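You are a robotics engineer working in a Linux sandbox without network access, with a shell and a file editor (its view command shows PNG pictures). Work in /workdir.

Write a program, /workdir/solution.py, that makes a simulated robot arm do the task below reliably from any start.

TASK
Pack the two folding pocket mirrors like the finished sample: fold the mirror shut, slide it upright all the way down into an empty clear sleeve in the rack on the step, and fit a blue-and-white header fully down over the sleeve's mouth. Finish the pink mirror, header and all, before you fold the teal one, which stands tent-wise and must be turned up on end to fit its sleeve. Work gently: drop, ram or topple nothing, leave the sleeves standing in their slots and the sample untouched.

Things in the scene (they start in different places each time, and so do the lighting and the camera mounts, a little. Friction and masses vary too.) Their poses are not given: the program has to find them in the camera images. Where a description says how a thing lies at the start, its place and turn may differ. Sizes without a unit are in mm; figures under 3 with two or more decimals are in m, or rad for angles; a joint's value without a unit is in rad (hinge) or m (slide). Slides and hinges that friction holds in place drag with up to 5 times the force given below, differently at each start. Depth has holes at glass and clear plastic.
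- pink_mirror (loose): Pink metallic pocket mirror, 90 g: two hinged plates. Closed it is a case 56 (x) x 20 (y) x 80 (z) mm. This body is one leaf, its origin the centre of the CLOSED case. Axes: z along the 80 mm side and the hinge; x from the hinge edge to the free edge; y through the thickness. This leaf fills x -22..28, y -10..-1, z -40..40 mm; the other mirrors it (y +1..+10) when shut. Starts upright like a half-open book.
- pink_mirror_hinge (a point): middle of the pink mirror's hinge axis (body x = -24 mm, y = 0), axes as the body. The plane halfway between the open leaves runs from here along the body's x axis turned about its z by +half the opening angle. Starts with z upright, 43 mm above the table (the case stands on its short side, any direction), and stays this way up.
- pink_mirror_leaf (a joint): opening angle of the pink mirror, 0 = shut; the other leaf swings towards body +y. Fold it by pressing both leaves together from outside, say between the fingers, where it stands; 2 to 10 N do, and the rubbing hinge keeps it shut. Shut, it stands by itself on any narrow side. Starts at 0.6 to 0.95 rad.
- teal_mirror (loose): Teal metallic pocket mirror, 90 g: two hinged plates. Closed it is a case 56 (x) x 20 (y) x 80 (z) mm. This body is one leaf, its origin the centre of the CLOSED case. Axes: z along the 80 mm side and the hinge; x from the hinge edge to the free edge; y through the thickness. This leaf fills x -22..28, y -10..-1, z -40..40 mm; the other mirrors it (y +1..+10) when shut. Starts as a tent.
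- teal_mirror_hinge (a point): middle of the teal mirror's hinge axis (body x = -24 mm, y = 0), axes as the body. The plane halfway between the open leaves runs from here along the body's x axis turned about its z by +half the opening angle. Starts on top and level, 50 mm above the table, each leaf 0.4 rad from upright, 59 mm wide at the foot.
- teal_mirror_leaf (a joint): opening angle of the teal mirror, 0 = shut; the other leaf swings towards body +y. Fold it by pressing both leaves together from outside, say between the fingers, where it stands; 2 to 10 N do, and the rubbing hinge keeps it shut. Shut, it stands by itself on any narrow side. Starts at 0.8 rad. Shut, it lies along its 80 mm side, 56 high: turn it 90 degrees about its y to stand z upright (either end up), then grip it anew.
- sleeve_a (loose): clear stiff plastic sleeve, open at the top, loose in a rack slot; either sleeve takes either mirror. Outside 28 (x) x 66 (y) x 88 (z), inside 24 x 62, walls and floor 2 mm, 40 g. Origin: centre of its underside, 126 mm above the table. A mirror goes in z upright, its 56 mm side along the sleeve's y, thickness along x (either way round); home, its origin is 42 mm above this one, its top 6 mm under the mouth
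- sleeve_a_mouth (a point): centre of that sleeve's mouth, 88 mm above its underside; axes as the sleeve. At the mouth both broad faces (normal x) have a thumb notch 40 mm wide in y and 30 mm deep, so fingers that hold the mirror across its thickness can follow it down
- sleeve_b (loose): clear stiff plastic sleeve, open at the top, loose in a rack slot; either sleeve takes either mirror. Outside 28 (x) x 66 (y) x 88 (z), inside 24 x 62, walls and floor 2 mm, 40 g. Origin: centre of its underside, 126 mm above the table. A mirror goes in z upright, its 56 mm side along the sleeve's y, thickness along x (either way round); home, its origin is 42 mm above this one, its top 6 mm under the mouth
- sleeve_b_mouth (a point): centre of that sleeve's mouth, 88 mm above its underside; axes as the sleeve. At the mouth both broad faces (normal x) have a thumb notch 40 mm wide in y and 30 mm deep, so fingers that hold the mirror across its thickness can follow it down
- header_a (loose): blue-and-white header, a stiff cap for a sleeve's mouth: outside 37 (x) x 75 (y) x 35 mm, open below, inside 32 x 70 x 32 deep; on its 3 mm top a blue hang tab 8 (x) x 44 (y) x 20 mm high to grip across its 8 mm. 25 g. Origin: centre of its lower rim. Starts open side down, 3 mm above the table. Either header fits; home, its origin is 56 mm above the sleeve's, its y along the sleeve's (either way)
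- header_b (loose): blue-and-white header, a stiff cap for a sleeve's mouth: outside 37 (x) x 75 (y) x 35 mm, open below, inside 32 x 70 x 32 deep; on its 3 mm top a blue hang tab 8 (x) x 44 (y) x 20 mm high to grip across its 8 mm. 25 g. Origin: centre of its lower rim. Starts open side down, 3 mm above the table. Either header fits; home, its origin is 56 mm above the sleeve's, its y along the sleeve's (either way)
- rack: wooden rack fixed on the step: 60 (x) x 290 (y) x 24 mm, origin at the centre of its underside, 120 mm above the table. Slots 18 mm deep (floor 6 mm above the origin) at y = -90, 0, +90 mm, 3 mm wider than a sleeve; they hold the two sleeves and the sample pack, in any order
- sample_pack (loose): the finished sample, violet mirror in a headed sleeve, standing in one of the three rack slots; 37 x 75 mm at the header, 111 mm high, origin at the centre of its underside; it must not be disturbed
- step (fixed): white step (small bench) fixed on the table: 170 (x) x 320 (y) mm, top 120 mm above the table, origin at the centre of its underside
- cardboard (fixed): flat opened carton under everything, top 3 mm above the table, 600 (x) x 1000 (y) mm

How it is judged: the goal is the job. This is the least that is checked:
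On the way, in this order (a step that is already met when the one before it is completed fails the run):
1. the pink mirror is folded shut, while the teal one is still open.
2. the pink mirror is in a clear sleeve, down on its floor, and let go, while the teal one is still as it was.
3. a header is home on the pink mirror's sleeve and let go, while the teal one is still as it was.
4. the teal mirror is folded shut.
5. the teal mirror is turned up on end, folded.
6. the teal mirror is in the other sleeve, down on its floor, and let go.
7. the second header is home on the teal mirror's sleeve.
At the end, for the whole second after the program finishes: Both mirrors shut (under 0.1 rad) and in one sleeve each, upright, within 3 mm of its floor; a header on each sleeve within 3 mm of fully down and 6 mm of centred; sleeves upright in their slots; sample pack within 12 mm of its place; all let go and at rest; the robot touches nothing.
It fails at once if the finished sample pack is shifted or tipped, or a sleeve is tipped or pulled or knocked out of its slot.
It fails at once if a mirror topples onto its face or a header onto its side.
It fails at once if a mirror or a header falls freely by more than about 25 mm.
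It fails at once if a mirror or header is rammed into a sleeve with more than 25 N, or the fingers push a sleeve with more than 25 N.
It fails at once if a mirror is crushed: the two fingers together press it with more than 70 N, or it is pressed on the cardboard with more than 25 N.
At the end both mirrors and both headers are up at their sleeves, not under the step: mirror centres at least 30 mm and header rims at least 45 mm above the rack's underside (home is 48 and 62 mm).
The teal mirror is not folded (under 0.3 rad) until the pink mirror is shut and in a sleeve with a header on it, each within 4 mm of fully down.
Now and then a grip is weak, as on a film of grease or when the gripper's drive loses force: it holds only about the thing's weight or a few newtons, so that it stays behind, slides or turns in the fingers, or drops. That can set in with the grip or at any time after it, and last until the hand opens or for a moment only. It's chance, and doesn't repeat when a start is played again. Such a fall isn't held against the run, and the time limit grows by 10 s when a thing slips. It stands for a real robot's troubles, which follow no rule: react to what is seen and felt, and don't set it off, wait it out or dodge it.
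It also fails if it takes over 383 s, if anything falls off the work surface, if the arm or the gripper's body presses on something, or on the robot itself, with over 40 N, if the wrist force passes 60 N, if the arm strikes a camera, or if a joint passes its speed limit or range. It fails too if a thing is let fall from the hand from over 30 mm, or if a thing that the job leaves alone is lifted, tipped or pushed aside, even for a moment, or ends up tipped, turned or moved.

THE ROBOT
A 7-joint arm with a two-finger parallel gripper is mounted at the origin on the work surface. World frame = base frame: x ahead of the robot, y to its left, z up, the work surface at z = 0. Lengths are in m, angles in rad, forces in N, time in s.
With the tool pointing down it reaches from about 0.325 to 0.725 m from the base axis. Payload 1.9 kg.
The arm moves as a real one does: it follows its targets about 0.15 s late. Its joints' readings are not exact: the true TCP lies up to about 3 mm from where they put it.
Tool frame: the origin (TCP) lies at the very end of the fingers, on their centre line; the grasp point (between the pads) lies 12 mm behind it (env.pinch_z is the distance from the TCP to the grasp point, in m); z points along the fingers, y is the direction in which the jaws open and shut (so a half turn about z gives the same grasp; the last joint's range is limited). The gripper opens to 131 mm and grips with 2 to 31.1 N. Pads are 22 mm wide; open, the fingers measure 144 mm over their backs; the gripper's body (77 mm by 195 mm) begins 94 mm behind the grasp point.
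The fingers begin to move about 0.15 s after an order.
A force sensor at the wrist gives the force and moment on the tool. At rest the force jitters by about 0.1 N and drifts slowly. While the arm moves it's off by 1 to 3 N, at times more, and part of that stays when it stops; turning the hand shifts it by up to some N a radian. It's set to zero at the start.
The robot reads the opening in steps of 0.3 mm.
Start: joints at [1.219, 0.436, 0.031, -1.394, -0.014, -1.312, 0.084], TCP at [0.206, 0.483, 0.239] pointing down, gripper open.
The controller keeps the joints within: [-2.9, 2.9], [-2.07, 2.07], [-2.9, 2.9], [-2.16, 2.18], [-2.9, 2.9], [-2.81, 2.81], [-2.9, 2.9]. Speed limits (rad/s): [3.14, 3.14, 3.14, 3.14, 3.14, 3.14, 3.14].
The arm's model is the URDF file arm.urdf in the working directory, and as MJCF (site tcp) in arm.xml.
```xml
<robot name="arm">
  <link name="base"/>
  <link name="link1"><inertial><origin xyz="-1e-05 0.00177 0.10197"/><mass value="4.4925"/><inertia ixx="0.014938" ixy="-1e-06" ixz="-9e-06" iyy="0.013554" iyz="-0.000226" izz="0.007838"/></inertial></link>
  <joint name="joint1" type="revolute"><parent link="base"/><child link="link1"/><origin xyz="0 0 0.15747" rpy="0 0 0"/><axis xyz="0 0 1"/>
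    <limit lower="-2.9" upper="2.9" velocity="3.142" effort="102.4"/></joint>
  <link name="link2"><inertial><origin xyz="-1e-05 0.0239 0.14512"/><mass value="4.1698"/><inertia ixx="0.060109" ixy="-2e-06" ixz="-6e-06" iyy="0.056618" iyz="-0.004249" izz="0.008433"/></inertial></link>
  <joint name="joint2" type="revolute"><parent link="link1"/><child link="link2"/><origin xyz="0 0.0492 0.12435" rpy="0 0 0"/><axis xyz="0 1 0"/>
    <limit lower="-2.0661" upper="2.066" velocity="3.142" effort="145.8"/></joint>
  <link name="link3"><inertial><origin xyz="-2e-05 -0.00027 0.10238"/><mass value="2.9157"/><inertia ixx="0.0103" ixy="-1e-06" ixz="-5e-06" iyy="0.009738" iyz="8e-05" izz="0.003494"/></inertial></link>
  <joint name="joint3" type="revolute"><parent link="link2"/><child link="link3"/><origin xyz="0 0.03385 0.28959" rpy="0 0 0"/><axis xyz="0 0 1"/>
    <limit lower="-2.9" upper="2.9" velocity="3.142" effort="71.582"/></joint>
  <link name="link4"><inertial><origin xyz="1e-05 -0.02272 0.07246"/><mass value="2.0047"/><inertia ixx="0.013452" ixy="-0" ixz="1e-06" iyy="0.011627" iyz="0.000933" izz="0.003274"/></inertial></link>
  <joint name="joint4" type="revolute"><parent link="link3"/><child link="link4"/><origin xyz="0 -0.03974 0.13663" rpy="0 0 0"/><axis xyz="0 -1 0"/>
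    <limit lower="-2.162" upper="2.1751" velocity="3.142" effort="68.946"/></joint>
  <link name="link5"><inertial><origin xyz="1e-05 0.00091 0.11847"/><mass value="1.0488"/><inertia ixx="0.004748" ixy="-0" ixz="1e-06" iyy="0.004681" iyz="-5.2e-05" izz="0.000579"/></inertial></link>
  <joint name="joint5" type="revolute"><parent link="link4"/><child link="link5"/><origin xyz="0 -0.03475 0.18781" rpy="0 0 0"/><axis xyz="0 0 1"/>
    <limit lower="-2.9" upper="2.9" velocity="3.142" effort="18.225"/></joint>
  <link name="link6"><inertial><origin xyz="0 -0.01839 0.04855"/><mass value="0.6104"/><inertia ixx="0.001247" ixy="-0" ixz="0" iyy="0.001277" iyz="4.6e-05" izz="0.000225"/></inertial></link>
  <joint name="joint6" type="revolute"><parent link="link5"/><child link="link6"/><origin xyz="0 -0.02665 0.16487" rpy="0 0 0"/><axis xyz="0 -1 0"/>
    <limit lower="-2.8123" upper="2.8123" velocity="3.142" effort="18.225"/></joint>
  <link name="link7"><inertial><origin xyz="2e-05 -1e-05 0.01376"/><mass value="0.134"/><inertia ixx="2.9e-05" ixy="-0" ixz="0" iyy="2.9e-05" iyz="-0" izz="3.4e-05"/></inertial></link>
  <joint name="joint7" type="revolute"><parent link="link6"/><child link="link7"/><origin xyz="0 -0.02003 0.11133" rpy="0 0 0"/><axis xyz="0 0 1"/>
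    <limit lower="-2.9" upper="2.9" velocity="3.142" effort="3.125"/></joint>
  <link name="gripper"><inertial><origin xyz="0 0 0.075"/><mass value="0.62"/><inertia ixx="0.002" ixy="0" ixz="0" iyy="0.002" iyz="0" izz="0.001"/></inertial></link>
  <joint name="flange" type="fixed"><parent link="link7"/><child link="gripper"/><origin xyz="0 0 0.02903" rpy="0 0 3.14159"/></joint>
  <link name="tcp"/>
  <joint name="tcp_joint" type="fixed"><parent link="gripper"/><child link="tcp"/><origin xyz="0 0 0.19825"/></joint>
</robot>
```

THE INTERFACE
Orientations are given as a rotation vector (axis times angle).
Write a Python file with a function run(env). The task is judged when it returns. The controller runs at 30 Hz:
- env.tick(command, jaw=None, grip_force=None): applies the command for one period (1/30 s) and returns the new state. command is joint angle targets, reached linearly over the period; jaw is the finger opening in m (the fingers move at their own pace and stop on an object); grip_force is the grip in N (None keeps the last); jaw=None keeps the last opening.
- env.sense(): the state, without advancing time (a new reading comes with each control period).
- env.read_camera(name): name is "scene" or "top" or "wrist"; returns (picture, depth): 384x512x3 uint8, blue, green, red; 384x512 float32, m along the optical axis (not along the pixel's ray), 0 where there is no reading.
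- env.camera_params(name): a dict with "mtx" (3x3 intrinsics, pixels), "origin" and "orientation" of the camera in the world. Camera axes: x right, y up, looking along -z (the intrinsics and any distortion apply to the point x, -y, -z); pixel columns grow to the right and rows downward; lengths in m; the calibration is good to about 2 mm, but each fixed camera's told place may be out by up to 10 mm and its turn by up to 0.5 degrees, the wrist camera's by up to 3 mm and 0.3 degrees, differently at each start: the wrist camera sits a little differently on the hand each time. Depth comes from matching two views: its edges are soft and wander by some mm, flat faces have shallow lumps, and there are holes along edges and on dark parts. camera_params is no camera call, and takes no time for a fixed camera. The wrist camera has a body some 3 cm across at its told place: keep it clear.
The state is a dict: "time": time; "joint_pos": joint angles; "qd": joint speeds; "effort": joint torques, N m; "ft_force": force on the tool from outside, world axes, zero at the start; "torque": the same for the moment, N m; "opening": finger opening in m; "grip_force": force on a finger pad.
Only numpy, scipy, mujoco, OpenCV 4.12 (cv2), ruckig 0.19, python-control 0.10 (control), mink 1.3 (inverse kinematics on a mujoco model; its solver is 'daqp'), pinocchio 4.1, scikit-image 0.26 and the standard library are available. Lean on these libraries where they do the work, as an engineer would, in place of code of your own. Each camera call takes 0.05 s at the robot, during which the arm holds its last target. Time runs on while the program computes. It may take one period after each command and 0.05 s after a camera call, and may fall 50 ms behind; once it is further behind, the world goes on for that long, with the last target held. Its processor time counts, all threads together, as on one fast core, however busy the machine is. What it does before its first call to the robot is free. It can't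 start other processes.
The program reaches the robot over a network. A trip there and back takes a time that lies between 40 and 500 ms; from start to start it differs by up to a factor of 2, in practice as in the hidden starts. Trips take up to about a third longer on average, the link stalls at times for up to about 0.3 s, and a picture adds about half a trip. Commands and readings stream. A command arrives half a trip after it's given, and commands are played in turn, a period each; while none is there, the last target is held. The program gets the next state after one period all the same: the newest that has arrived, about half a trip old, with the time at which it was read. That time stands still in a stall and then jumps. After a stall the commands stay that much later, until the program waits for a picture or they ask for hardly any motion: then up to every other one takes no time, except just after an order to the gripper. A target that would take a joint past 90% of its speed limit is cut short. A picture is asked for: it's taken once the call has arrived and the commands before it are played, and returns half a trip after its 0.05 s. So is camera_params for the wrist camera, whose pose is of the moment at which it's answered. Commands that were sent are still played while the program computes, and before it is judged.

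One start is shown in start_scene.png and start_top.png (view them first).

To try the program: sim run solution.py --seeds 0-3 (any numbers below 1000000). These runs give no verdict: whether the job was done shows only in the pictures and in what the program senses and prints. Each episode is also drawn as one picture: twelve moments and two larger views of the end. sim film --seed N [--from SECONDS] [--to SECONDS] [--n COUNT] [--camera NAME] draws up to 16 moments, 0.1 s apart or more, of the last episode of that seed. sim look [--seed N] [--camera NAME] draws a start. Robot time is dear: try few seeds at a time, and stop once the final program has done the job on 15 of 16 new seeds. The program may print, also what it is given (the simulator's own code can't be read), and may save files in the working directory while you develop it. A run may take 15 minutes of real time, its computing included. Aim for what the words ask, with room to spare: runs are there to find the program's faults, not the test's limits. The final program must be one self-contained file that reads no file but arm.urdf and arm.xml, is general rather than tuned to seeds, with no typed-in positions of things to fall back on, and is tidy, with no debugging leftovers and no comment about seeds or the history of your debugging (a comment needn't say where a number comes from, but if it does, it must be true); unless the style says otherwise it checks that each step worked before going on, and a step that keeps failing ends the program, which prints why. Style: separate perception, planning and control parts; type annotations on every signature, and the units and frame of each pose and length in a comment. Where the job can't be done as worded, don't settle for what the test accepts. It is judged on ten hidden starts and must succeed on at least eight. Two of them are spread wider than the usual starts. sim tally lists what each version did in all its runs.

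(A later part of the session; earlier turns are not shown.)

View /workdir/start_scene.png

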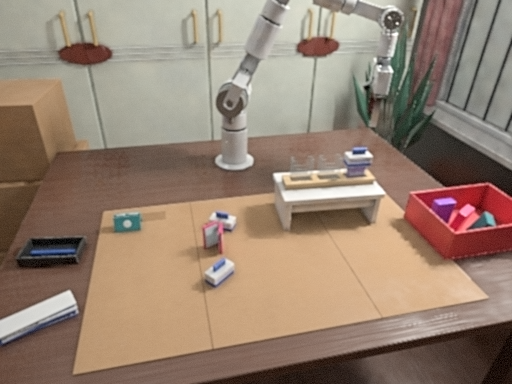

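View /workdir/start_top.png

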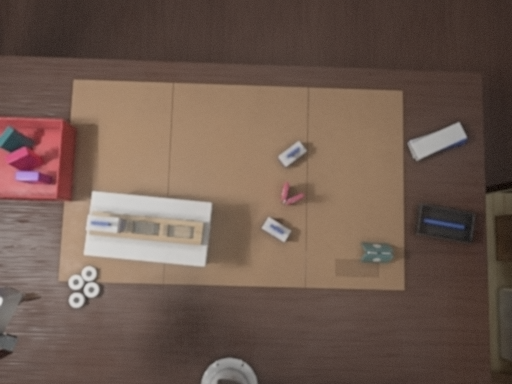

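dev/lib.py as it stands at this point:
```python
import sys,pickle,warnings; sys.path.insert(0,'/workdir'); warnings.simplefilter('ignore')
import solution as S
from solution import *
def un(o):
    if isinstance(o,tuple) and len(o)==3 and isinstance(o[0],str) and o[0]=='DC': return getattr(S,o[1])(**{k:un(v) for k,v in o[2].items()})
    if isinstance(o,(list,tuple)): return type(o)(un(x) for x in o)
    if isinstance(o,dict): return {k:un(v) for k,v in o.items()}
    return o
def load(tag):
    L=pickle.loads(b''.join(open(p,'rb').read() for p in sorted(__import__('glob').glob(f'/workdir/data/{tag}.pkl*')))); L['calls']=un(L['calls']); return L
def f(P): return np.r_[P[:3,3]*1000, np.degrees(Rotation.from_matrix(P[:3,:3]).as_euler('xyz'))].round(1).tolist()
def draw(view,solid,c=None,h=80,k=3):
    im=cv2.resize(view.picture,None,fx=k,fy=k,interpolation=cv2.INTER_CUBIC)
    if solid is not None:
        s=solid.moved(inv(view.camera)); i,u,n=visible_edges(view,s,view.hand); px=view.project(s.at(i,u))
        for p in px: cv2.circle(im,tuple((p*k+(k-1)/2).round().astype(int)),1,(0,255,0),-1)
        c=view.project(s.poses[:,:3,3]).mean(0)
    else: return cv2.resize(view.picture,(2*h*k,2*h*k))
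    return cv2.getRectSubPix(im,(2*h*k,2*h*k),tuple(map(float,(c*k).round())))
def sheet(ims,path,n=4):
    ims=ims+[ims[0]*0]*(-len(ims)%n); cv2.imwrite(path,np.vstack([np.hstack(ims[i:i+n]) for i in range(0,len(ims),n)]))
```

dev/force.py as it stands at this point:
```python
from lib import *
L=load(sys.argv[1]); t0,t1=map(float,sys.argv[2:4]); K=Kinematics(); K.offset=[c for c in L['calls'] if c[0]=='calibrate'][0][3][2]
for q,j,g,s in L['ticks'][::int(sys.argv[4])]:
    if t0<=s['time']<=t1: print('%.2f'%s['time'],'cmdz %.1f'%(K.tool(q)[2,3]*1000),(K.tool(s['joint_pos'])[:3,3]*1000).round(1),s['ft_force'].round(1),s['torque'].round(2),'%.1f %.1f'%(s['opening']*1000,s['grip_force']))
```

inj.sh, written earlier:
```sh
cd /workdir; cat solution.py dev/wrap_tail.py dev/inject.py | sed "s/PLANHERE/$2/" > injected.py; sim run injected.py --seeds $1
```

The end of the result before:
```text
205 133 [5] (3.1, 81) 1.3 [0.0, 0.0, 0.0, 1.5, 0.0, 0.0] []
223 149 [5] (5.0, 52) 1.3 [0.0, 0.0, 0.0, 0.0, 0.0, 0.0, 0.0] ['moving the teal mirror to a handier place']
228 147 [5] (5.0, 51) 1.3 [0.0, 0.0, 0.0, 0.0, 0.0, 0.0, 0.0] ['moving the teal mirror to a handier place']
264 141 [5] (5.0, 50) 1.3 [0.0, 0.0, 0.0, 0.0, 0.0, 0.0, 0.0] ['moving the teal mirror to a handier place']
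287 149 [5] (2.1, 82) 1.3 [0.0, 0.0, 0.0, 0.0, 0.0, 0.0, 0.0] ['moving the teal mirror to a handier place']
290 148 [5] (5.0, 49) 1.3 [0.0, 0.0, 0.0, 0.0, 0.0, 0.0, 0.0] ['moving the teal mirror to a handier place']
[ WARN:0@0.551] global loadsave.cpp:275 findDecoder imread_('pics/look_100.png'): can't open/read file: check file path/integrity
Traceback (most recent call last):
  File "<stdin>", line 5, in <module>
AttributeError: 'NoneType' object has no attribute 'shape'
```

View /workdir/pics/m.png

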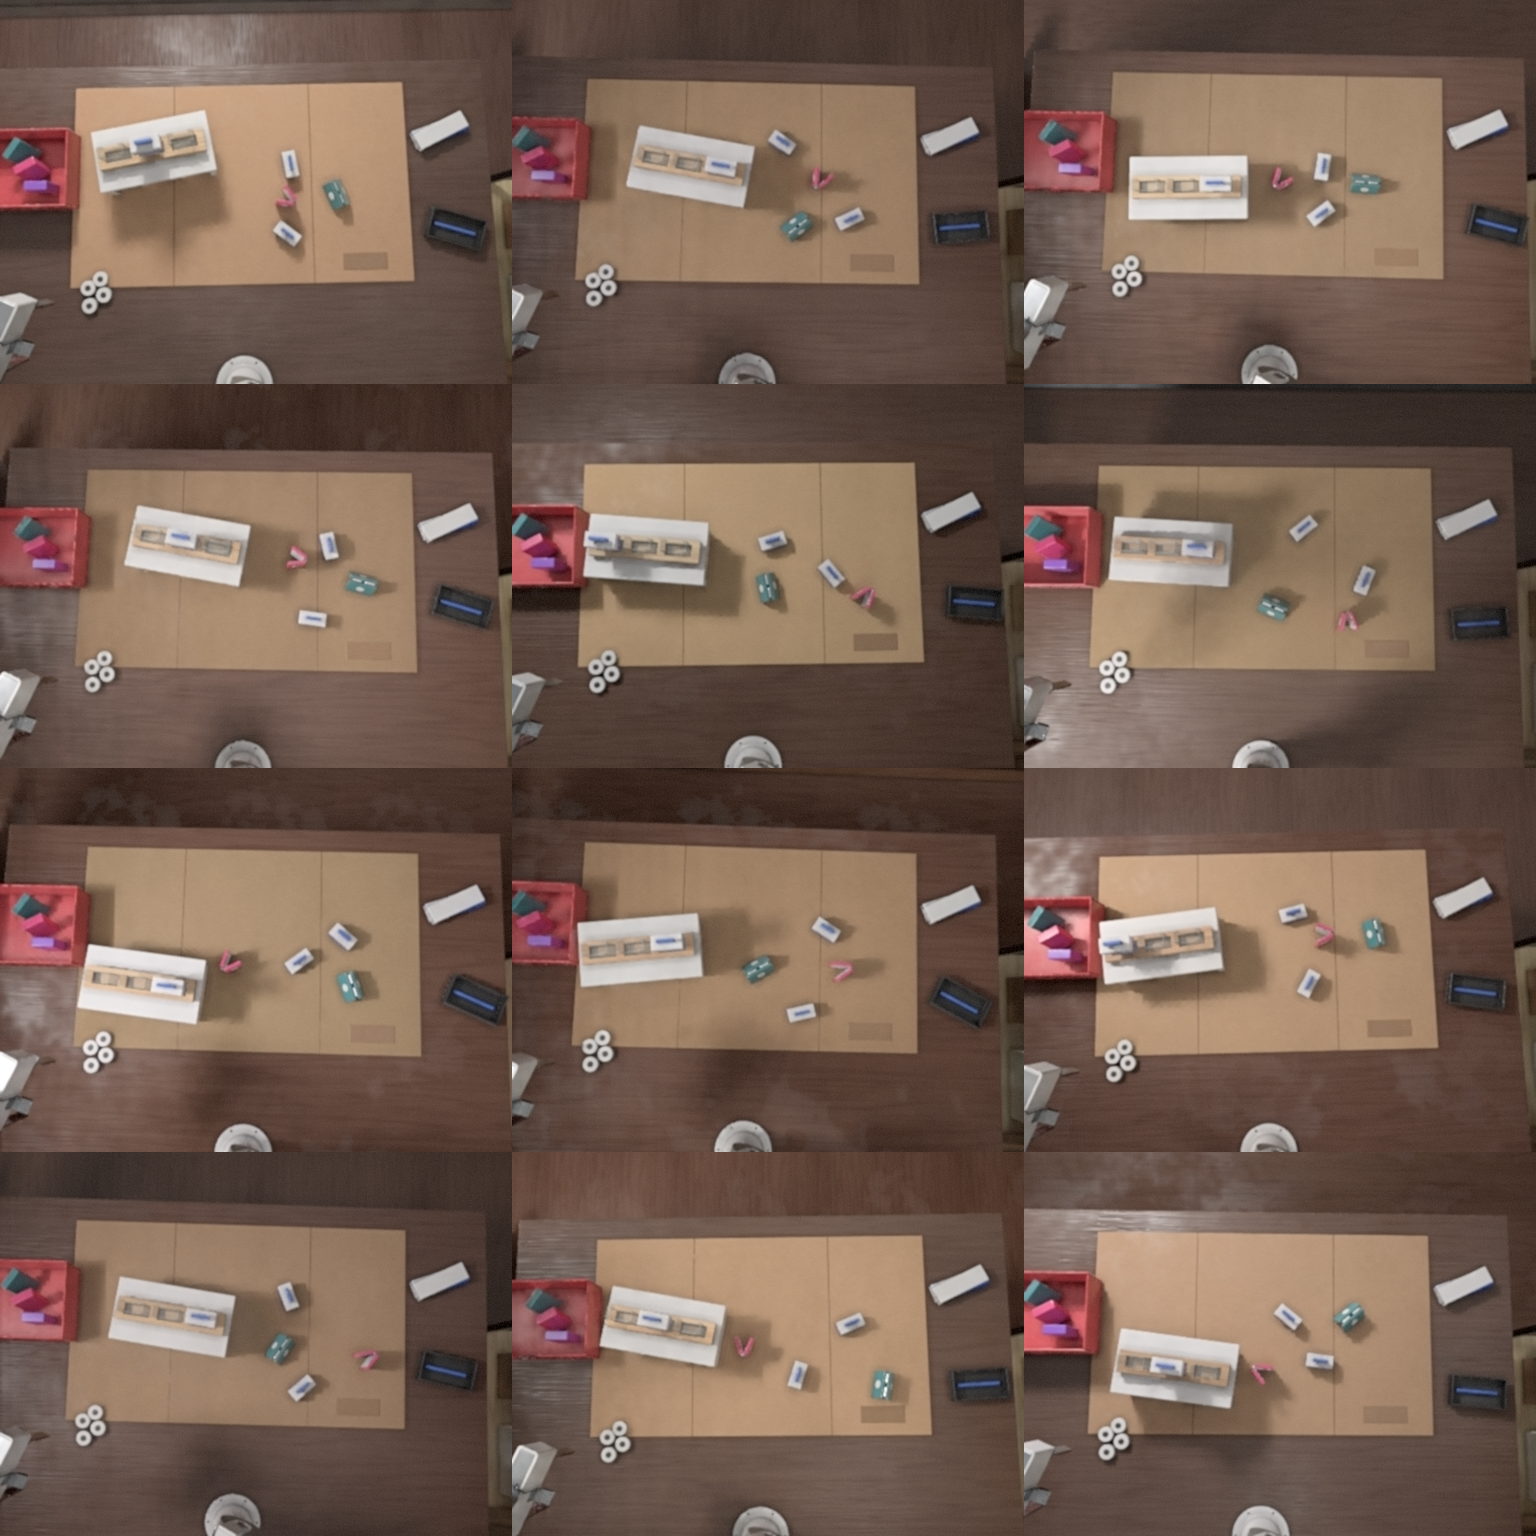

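```bash
cd /workdir; python3 - <<'E'
import sys,glob; sys.path.insert(0,'dev')
from lib import *
o=[]
for fn in glob.glob('pics/look_*.png'):
    im=cv2.imread(fn); v=View(im,np.ones(im.shape[:2]),None,None); r=np.s_[85:280,110:405]
    H=cv2.cvtColor(im,cv2.COLOR_BGR2HSV); w=cv2.erode(np.uint8(H[...,1]<60),np.ones((5,5)))[r]>0
    o.append([v.coloured(k)[r].sum() for k in('pink','teal','blue')]+[np.percentile(H[r][...,1][w],90),np.percentile(H[r][...,1],40)])
print(len(o),np.min(o,0),np.max(o,0))
L=load('32583'); n,t,a,r=[c for c in L['calls'] if c[0]=='measure_part'][-1]
try: print(Planner(Kinematics(),a[1]).shifting(L['ticks'][-1][0],'pink mirror')[0].cost)
except Setback as e: print(e)
b=S.blobs
def b2(m,l,br):
    r=b(m,l,br)
    if l==30: print([int(x.sum()) for x in b(m,8,br)],end=' ')
    return r
S.blobs=b2
for tag in '14495 62765 89766 57254 20640 94722 72077 32583'.split():
    a=load(tag)['calls'][0][2]; sc=survey(a[0])
    for n,k in Job.KINDS.items(): sc.parts[n]=spot_part(a[0],sc,n,k)
    print(f(sc.cardboard.poses[0]),len(sc.clutter.poses))
E
cat >> dev/inject.py <<'E'
_ms=measure_step; _seen=set(); _pk0=Job.pack; _bias=[0]
def _pk2(s,name,slot):
    if name not in _seen: _seen.add(name); _bias[0]=_PLAN.get(name,0)
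    try: return _pk0(s,name,slot)
    finally: _bias[0]=0
Job.pack=_pk2
_pd=Job.put_down
def _pd2(*a): _bias[0]=0; return _pd(*a)
Job.put_down=_pd2
def measure_step(v,s): return _ms(v,s)@(shift(*_bias[0]) if _bias[0] else np.eye(4))
E
bash dev/inj.sh 16 "{('teal mirror',0):(30,12),'pink mirror':(.003,0),'first header':(0,.004)}"
```

```text
52 [  0. 237.  10.  23.  80.] [268. 461. 159.  48.  92.]
2.3
[88] [341] [364, 345, 161, 22, 22] [345, 161, 22, 22] [582.4, -0.1, 0.0, 0.0, 0.0, -0.6] 2
[129] [330] [338, 331, 147] [331, 147] [570.8, -1.0, 0.0, 0.0, 0.0, 0.2] 2
[87] [362] [376, 347, 88, 28, 18, 13, 11] [347, 88, 28, 18, 13, 11] [584.4, 7.5, 0.0, 0.0, 0.0, -0.4] 2
[157] [333] [380, 361, 98, 8] [361, 98, 8] [591.0, 8.3, 0.0, 0.0, 0.0, -0.0] 2
[179] [342] [372, 353, 55, 13, 12, 12, 8] [353, 55, 13, 12, 12, 8] [577.9, 6.9, 0.0, 0.0, 0.0, 0.5] 3
[130] [347] [368, 367, 83, 24, 9] [367, 83, 24, 9] [576.1, -7.5, 0.0, 0.0, 0.0, -0.2] 2
[128] [340] [374, 345, 112, 21, 15, 9] [345, 112, 21, 15, 9] [573.3, 10.6, 0.0, 0.0, 0.0, -0.0] 2
[242] [349] [365, 350, 167] [350, 167] [584.8, 8.3, 0.0, 0.0, 0.0, -0.0] 2
seed 16: ran (302.47 s, 16.39 s of it while the program computed)
  peaks (forces smoothed over 0.04 s; joint_speed as a share of its limit): {'wrist_N': 7.38, 'joint_speed': 0.41}
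  printed:
    [ 31.8 s] folding the pink mirror
    [ 44.4 s] taking the pink mirror to its sleeve
    [ 58.7 s] the pink mirror stopped short at its sleeve
    [ 62.2 s] the pink mirror stopped short at its sleeve
    [ 66.3 s] the pink mirror stopped short at its sleeve
    [ 82.1 s] the pink mirror caught on its sleeve
    [ 86.3 s] taking the pink mirror to its sleeve
    [109.0 s] the pink mirror is home
    [113.5 s] taking the first header to its sleeve
    [129.0 s] the first header stopped short at its sleeve
    [144.9 s] the first header caught on its sleeve
    [149.4 s] taking the first header to its sleeve
    [158.8 s] the first header has slipped out of the fingers
    [160.9 s] taking the first header to its sleeve
    [180.8 s] the first header is home
    [185.1 s] standing the teal mirror up
    INJECT teal mirror 197.0
    [203.0 s] the teal mirror has slipped out of the fingers
    [206.1 s] moving the teal mirror to a handier place
    [222.4 s] standing the teal mirror up
    [242.6 s] taking the teal mirror to its sleeve
    [264.9 s] the teal mirror is home
    [268.5 s] taking the second header to its sleeve
    [279.5 s] the second header has slipped out of the fingers
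    [281.6 s] taking the second header to its sleeve
    [300.7 s] the second header is home
    [300.7 s] both mirrors are packed
    log 94722
seed 16 drawn, picture: /workdir/pics/film_14_16.png
1 run
```

```bash
cd /workdir; python3 - <<'E'
import sys,glob; sys.path.insert(0,'dev')
from lib import *
o=[]
for fn in glob.glob('pics/look_*.png'):
    im=cv2.imread(fn); v=View(im,np.ones(im.shape[:2]),None,None); r=np.s_[85:280,110:405]
    H=cv2.cvtColor(im,cv2.COLOR_BGR2HSV); w=cv2.erode(np.uint8(H[...,1]<60),np.ones((5,5)))[r]>0
    o.append((int(v.coloured('pink')[r].sum()),int(v.coloured('blue')[r].sum()),np.percentile(H[r][...,1][w],90),fn))
p=sorted(o)[:4]+sorted(o,key=lambda x:x[1])[:1]+sorted(o,key=lambda x:-x[2])[:1]; print(p)
sheet([cv2.resize(cv2.imread(x[3]),None,fx=1.3,fy=1.3) for x in p],'pics/odd.png',3)
E
python3 dev/force.py 94722 155.3 157.2 3;echo; python3 dev/force.py 94722 275.8 277.8 3; python3 dev/summ.py 94722
```

View /workdir/pics/odd.png

```text
[(0, 149, np.float64(35.0), 'pics/look_50.png'), (70, 125, np.float64(42.0), 'pics/look_47.png'), (129, 121, np.float64(41.0), 'pics/look_26.png'), (134, 44, np.float64(39.0), 'pics/look_49.png'), (150, 10, np.float64(40.0), 'pics/look_51.png'), (168, 86, np.float64(48.0), 'pics/look_29.png')]
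155.32 cmdz 43.3 [ 557.9 -144.1   43. ] [-0.2  0.8  0.2] [ 0.02  0.02 -0.02] 7.9 2.0
155.43 cmdz 46.7 [ 557.9 -144.1   43. ] [-0.1  0.8  0.1] [ 0.03  0.01 -0.01] 7.9 2.0
155.54 cmdz 53.7 [ 557.9 -144.1   43. ] [-0.2  0.8  0.1] [ 0.03  0.02 -0.01] 7.9 2.0
155.63 cmdz 59.5 [ 557.9 -144.2   43. ] [-0.2  0.8  0. ] [ 0.02  0.03 -0.01] 7.9 2.0
155.73 cmdz 61.0 [ 557.1 -144.    43.2] [-0.4  0.7 -0.3] [-0.    0.02 -0.01] 7.9 2.0
155.83 cmdz 61.0 [ 556.6 -143.9   46.6] [-0.6  0.8 -0.1] [ 0.02  0.04 -0.01] 7.9 2.0
155.93 cmdz 61.0 [ 557.7 -144.2   53.6] [-1.   0.8 -0.1] [ 0.    0.02 -0.  ] 7.9 2.0
156.03 cmdz 61.0 [ 558.3 -144.4   58.9] [-0.3  1.7  0.8] [-0.01  0.02  0.  ] 2.8 0.0
156.12 cmdz 61.0 [ 558.1 -144.3   60.4] [-0.3  0.8  0.4] [0.   0.02 0.  ] 0.6 0.0
156.18 cmdz 61.0 [ 557.8 -144.3   60.6] [-0.5  0.8  0.5] [-0.    0.03  0.  ] 0.6 0.0
156.72 cmdz 61.0 [ 557.8 -144.2   60.9] [-0.6  0.7  0.3] [ 0.01  0.03 -0.01] 0.6 0.0
156.82 cmdz 61.0 [ 557.8 -144.3   61. ] [-0.4  0.6  0.1] [ 0.01  0.01 -0.01] 0.6 0.0
156.92 cmdz 61.0 [ 557.9 -144.2   61. ] [-0.4  0.7  0.3] [ 0.    0.03 -0.  ] 0.6 0.0
157.03 cmdz 61.0 [ 557.9 -144.2   61. ] [-0.2  0.6  0.2] [0.01 0.03 0.01] 0.6 0.0
157.12 cmdz 61.0 [ 557.9 -144.3   61. ] [-0.2  0.7  0.1] [ 0.    0.01 -0.01] 1.1 0.0

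275.87 cmdz 43.0 [ 695.7 -153.1   43. ] [-0.2  0.7  0.2] [0.02 0.03 0.01] 7.9 1.1
275.97 cmdz 43.0 [ 695.6 -153.1   43. ] [-0.2  0.7  0.1] [0.02 0.02 0.  ] 7.9 1.0
276.07 cmdz 43.8 [ 695.6 -153.1   43. ] [-0.2  0.8  0. ] [ 0.03  0.04 -0.01] 7.9 1.0
276.17 cmdz 48.9 [ 695.6 -153.1   43. ] [-0.3  0.7  0.2] [0.02 0.03 0.01] 7.9 1.0
276.26 cmdz 56.0 [ 695.6 -153.1   43. ] [-0.2  0.7  0.1] [0.03 0.04 0.01] 7.9 1.0
276.34 cmdz 60.4 [ 695.6 -153.1   43. ] [-0.1  0.8  0.1] [ 0.03  0.03 -0.  ] 7.9 1.0
276.44 cmdz 61.0 [ 695.6 -153.1   43. ] [-0.3  0.9  0.1] [0.02 0.03 0.  ] 7.9 1.0
276.54 cmdz 61.0 [ 694.6 -152.9   43.5] [ 0.2 -0.4 -0.3] [0.01 0.   0.01] 7.9 1.0
276.62 cmdz 61.0 [ 694.5 -152.8   47.7] [-0.8  1.4 -0.9] [0.02 0.03 0.01] 7.9 1.0
276.76 cmdz 61.0 [ 696.1 -153.3   57.6] [0.3 1.3 0.5] [ 0.04  0.04 -0.01] 5.9 0.2
276.85 cmdz 61.0 [ 696.  -153.4   60.3] [0.6 0.3 0.5] [0.01 0.01 0.  ] 0.8 0.0
276.97 cmdz 61.0 [ 695.5 -153.1   60.4] [0.3 0.6 0.1] [0.01 0.02 0.01] 0.6 0.0
277.07 cmdz 61.0 [ 695.5 -153.3   60.6] [-0.1  0.6 -0. ] [0.   0.02 0.  ] 0.6 0.0
277.56 cmdz 61.0 [ 695.6 -153.2   61. ] [0.1 0.5 0.1] [0.   0.01 0.  ] 0.6 0.0
277.65 cmdz 61.0 [ 695.6 -153.2   61. ] [0.  0.7 0. ] [0.   0.01 0.  ] 0.6 0.0
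277.77 cmdz 61.0 [ 695.6 -153.2   61. ] [0.  0.6 0. ] [ 0.01  0.   -0.01] 0.6 0.0
== 94722 calibrate (0.48s) [512.4, 165.3, 0.0, 0.0, 0.0, -3.3] mount [-0.4, -1.1, -1.9, 0.2, -0.1, 0.2] off [ 0.1 -0.3 -0.7 -0.4 -2.  -0.7  0.5] views 5 sample 1
 min score 0.85  sleeves [[0.2, -0.5, 0.1], [0.2, -0.6, -0.0], [0.4, -0.1, -0.6], [0.5, -0.2, -0.8], [0.4, 0.0, -0.5], [0.1, -0.3, 0.1]]
 home [[0.2, -0.9, -1.3], [-0.2, -0.2, 0.2], [-0.0, 0.4, -0.9], [0.1, -0.7, 0.3]]
 held [[-0.5, -0.3, 0.1, -0.0], [-0.3, -0.1, 0.1, -0.0], [0.5, -0.0, 0.1, 0.0], [0.8, 0.2, -0.0, 0.0], [2.5, 0.1, -1.4, 5.3], [-0.3, 0.0, 1.3, 6.8], [-0.3, -0.2, 0.2, -0.0], [-0.1, -0.2, 0.1, -0.0], [0.2, -0.3, -0.1, -0.0], [0.1, -0.2, -0.0, -0.0], [0.9, -0.1, -0.6, 5.0], [-0.1, 0.2, 0.0, -0.0], [0.5, -0.2, -0.1, 0.0], [0.0, -0.2, -0.0, -0.0], [1.7, -0.1, -4.7, -0.2], [-0.1, -0.0, 0.0, -0.0], [0.0, -0.5, 0.3, 0.0], [-0.1, -0.1, 0.2, 0.0], [0.1, -0.5, 0.1, -0.0], [-0.4, -0.2, -0.1, -0.0], [0.2, -0.6, 0.2, -0.0], [0.0, 0.1, 0.1, -0.0], [-0.1, -0.3, -0.1, 0.0], [-0.1, -0.0, -0.1, -0.0]]
  peak 58.5 [0.1 0.8 7.9] [522. 253. 274.] open 20
  peak 237.3 [-2.3 -0.8  6.5] [ 452. -118.   45.] open 50
  peak 62.2 [0.1 2.2 6.5] [523. 254. 271.] open 20
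  peak 138.5 [-2.   1.   5.9] [ 558. -144.   43.] open 8
  weak [[155.12, 156.29, 0.0, 0.2], [275.83, 277.07, 0.0, 0.2]]
```

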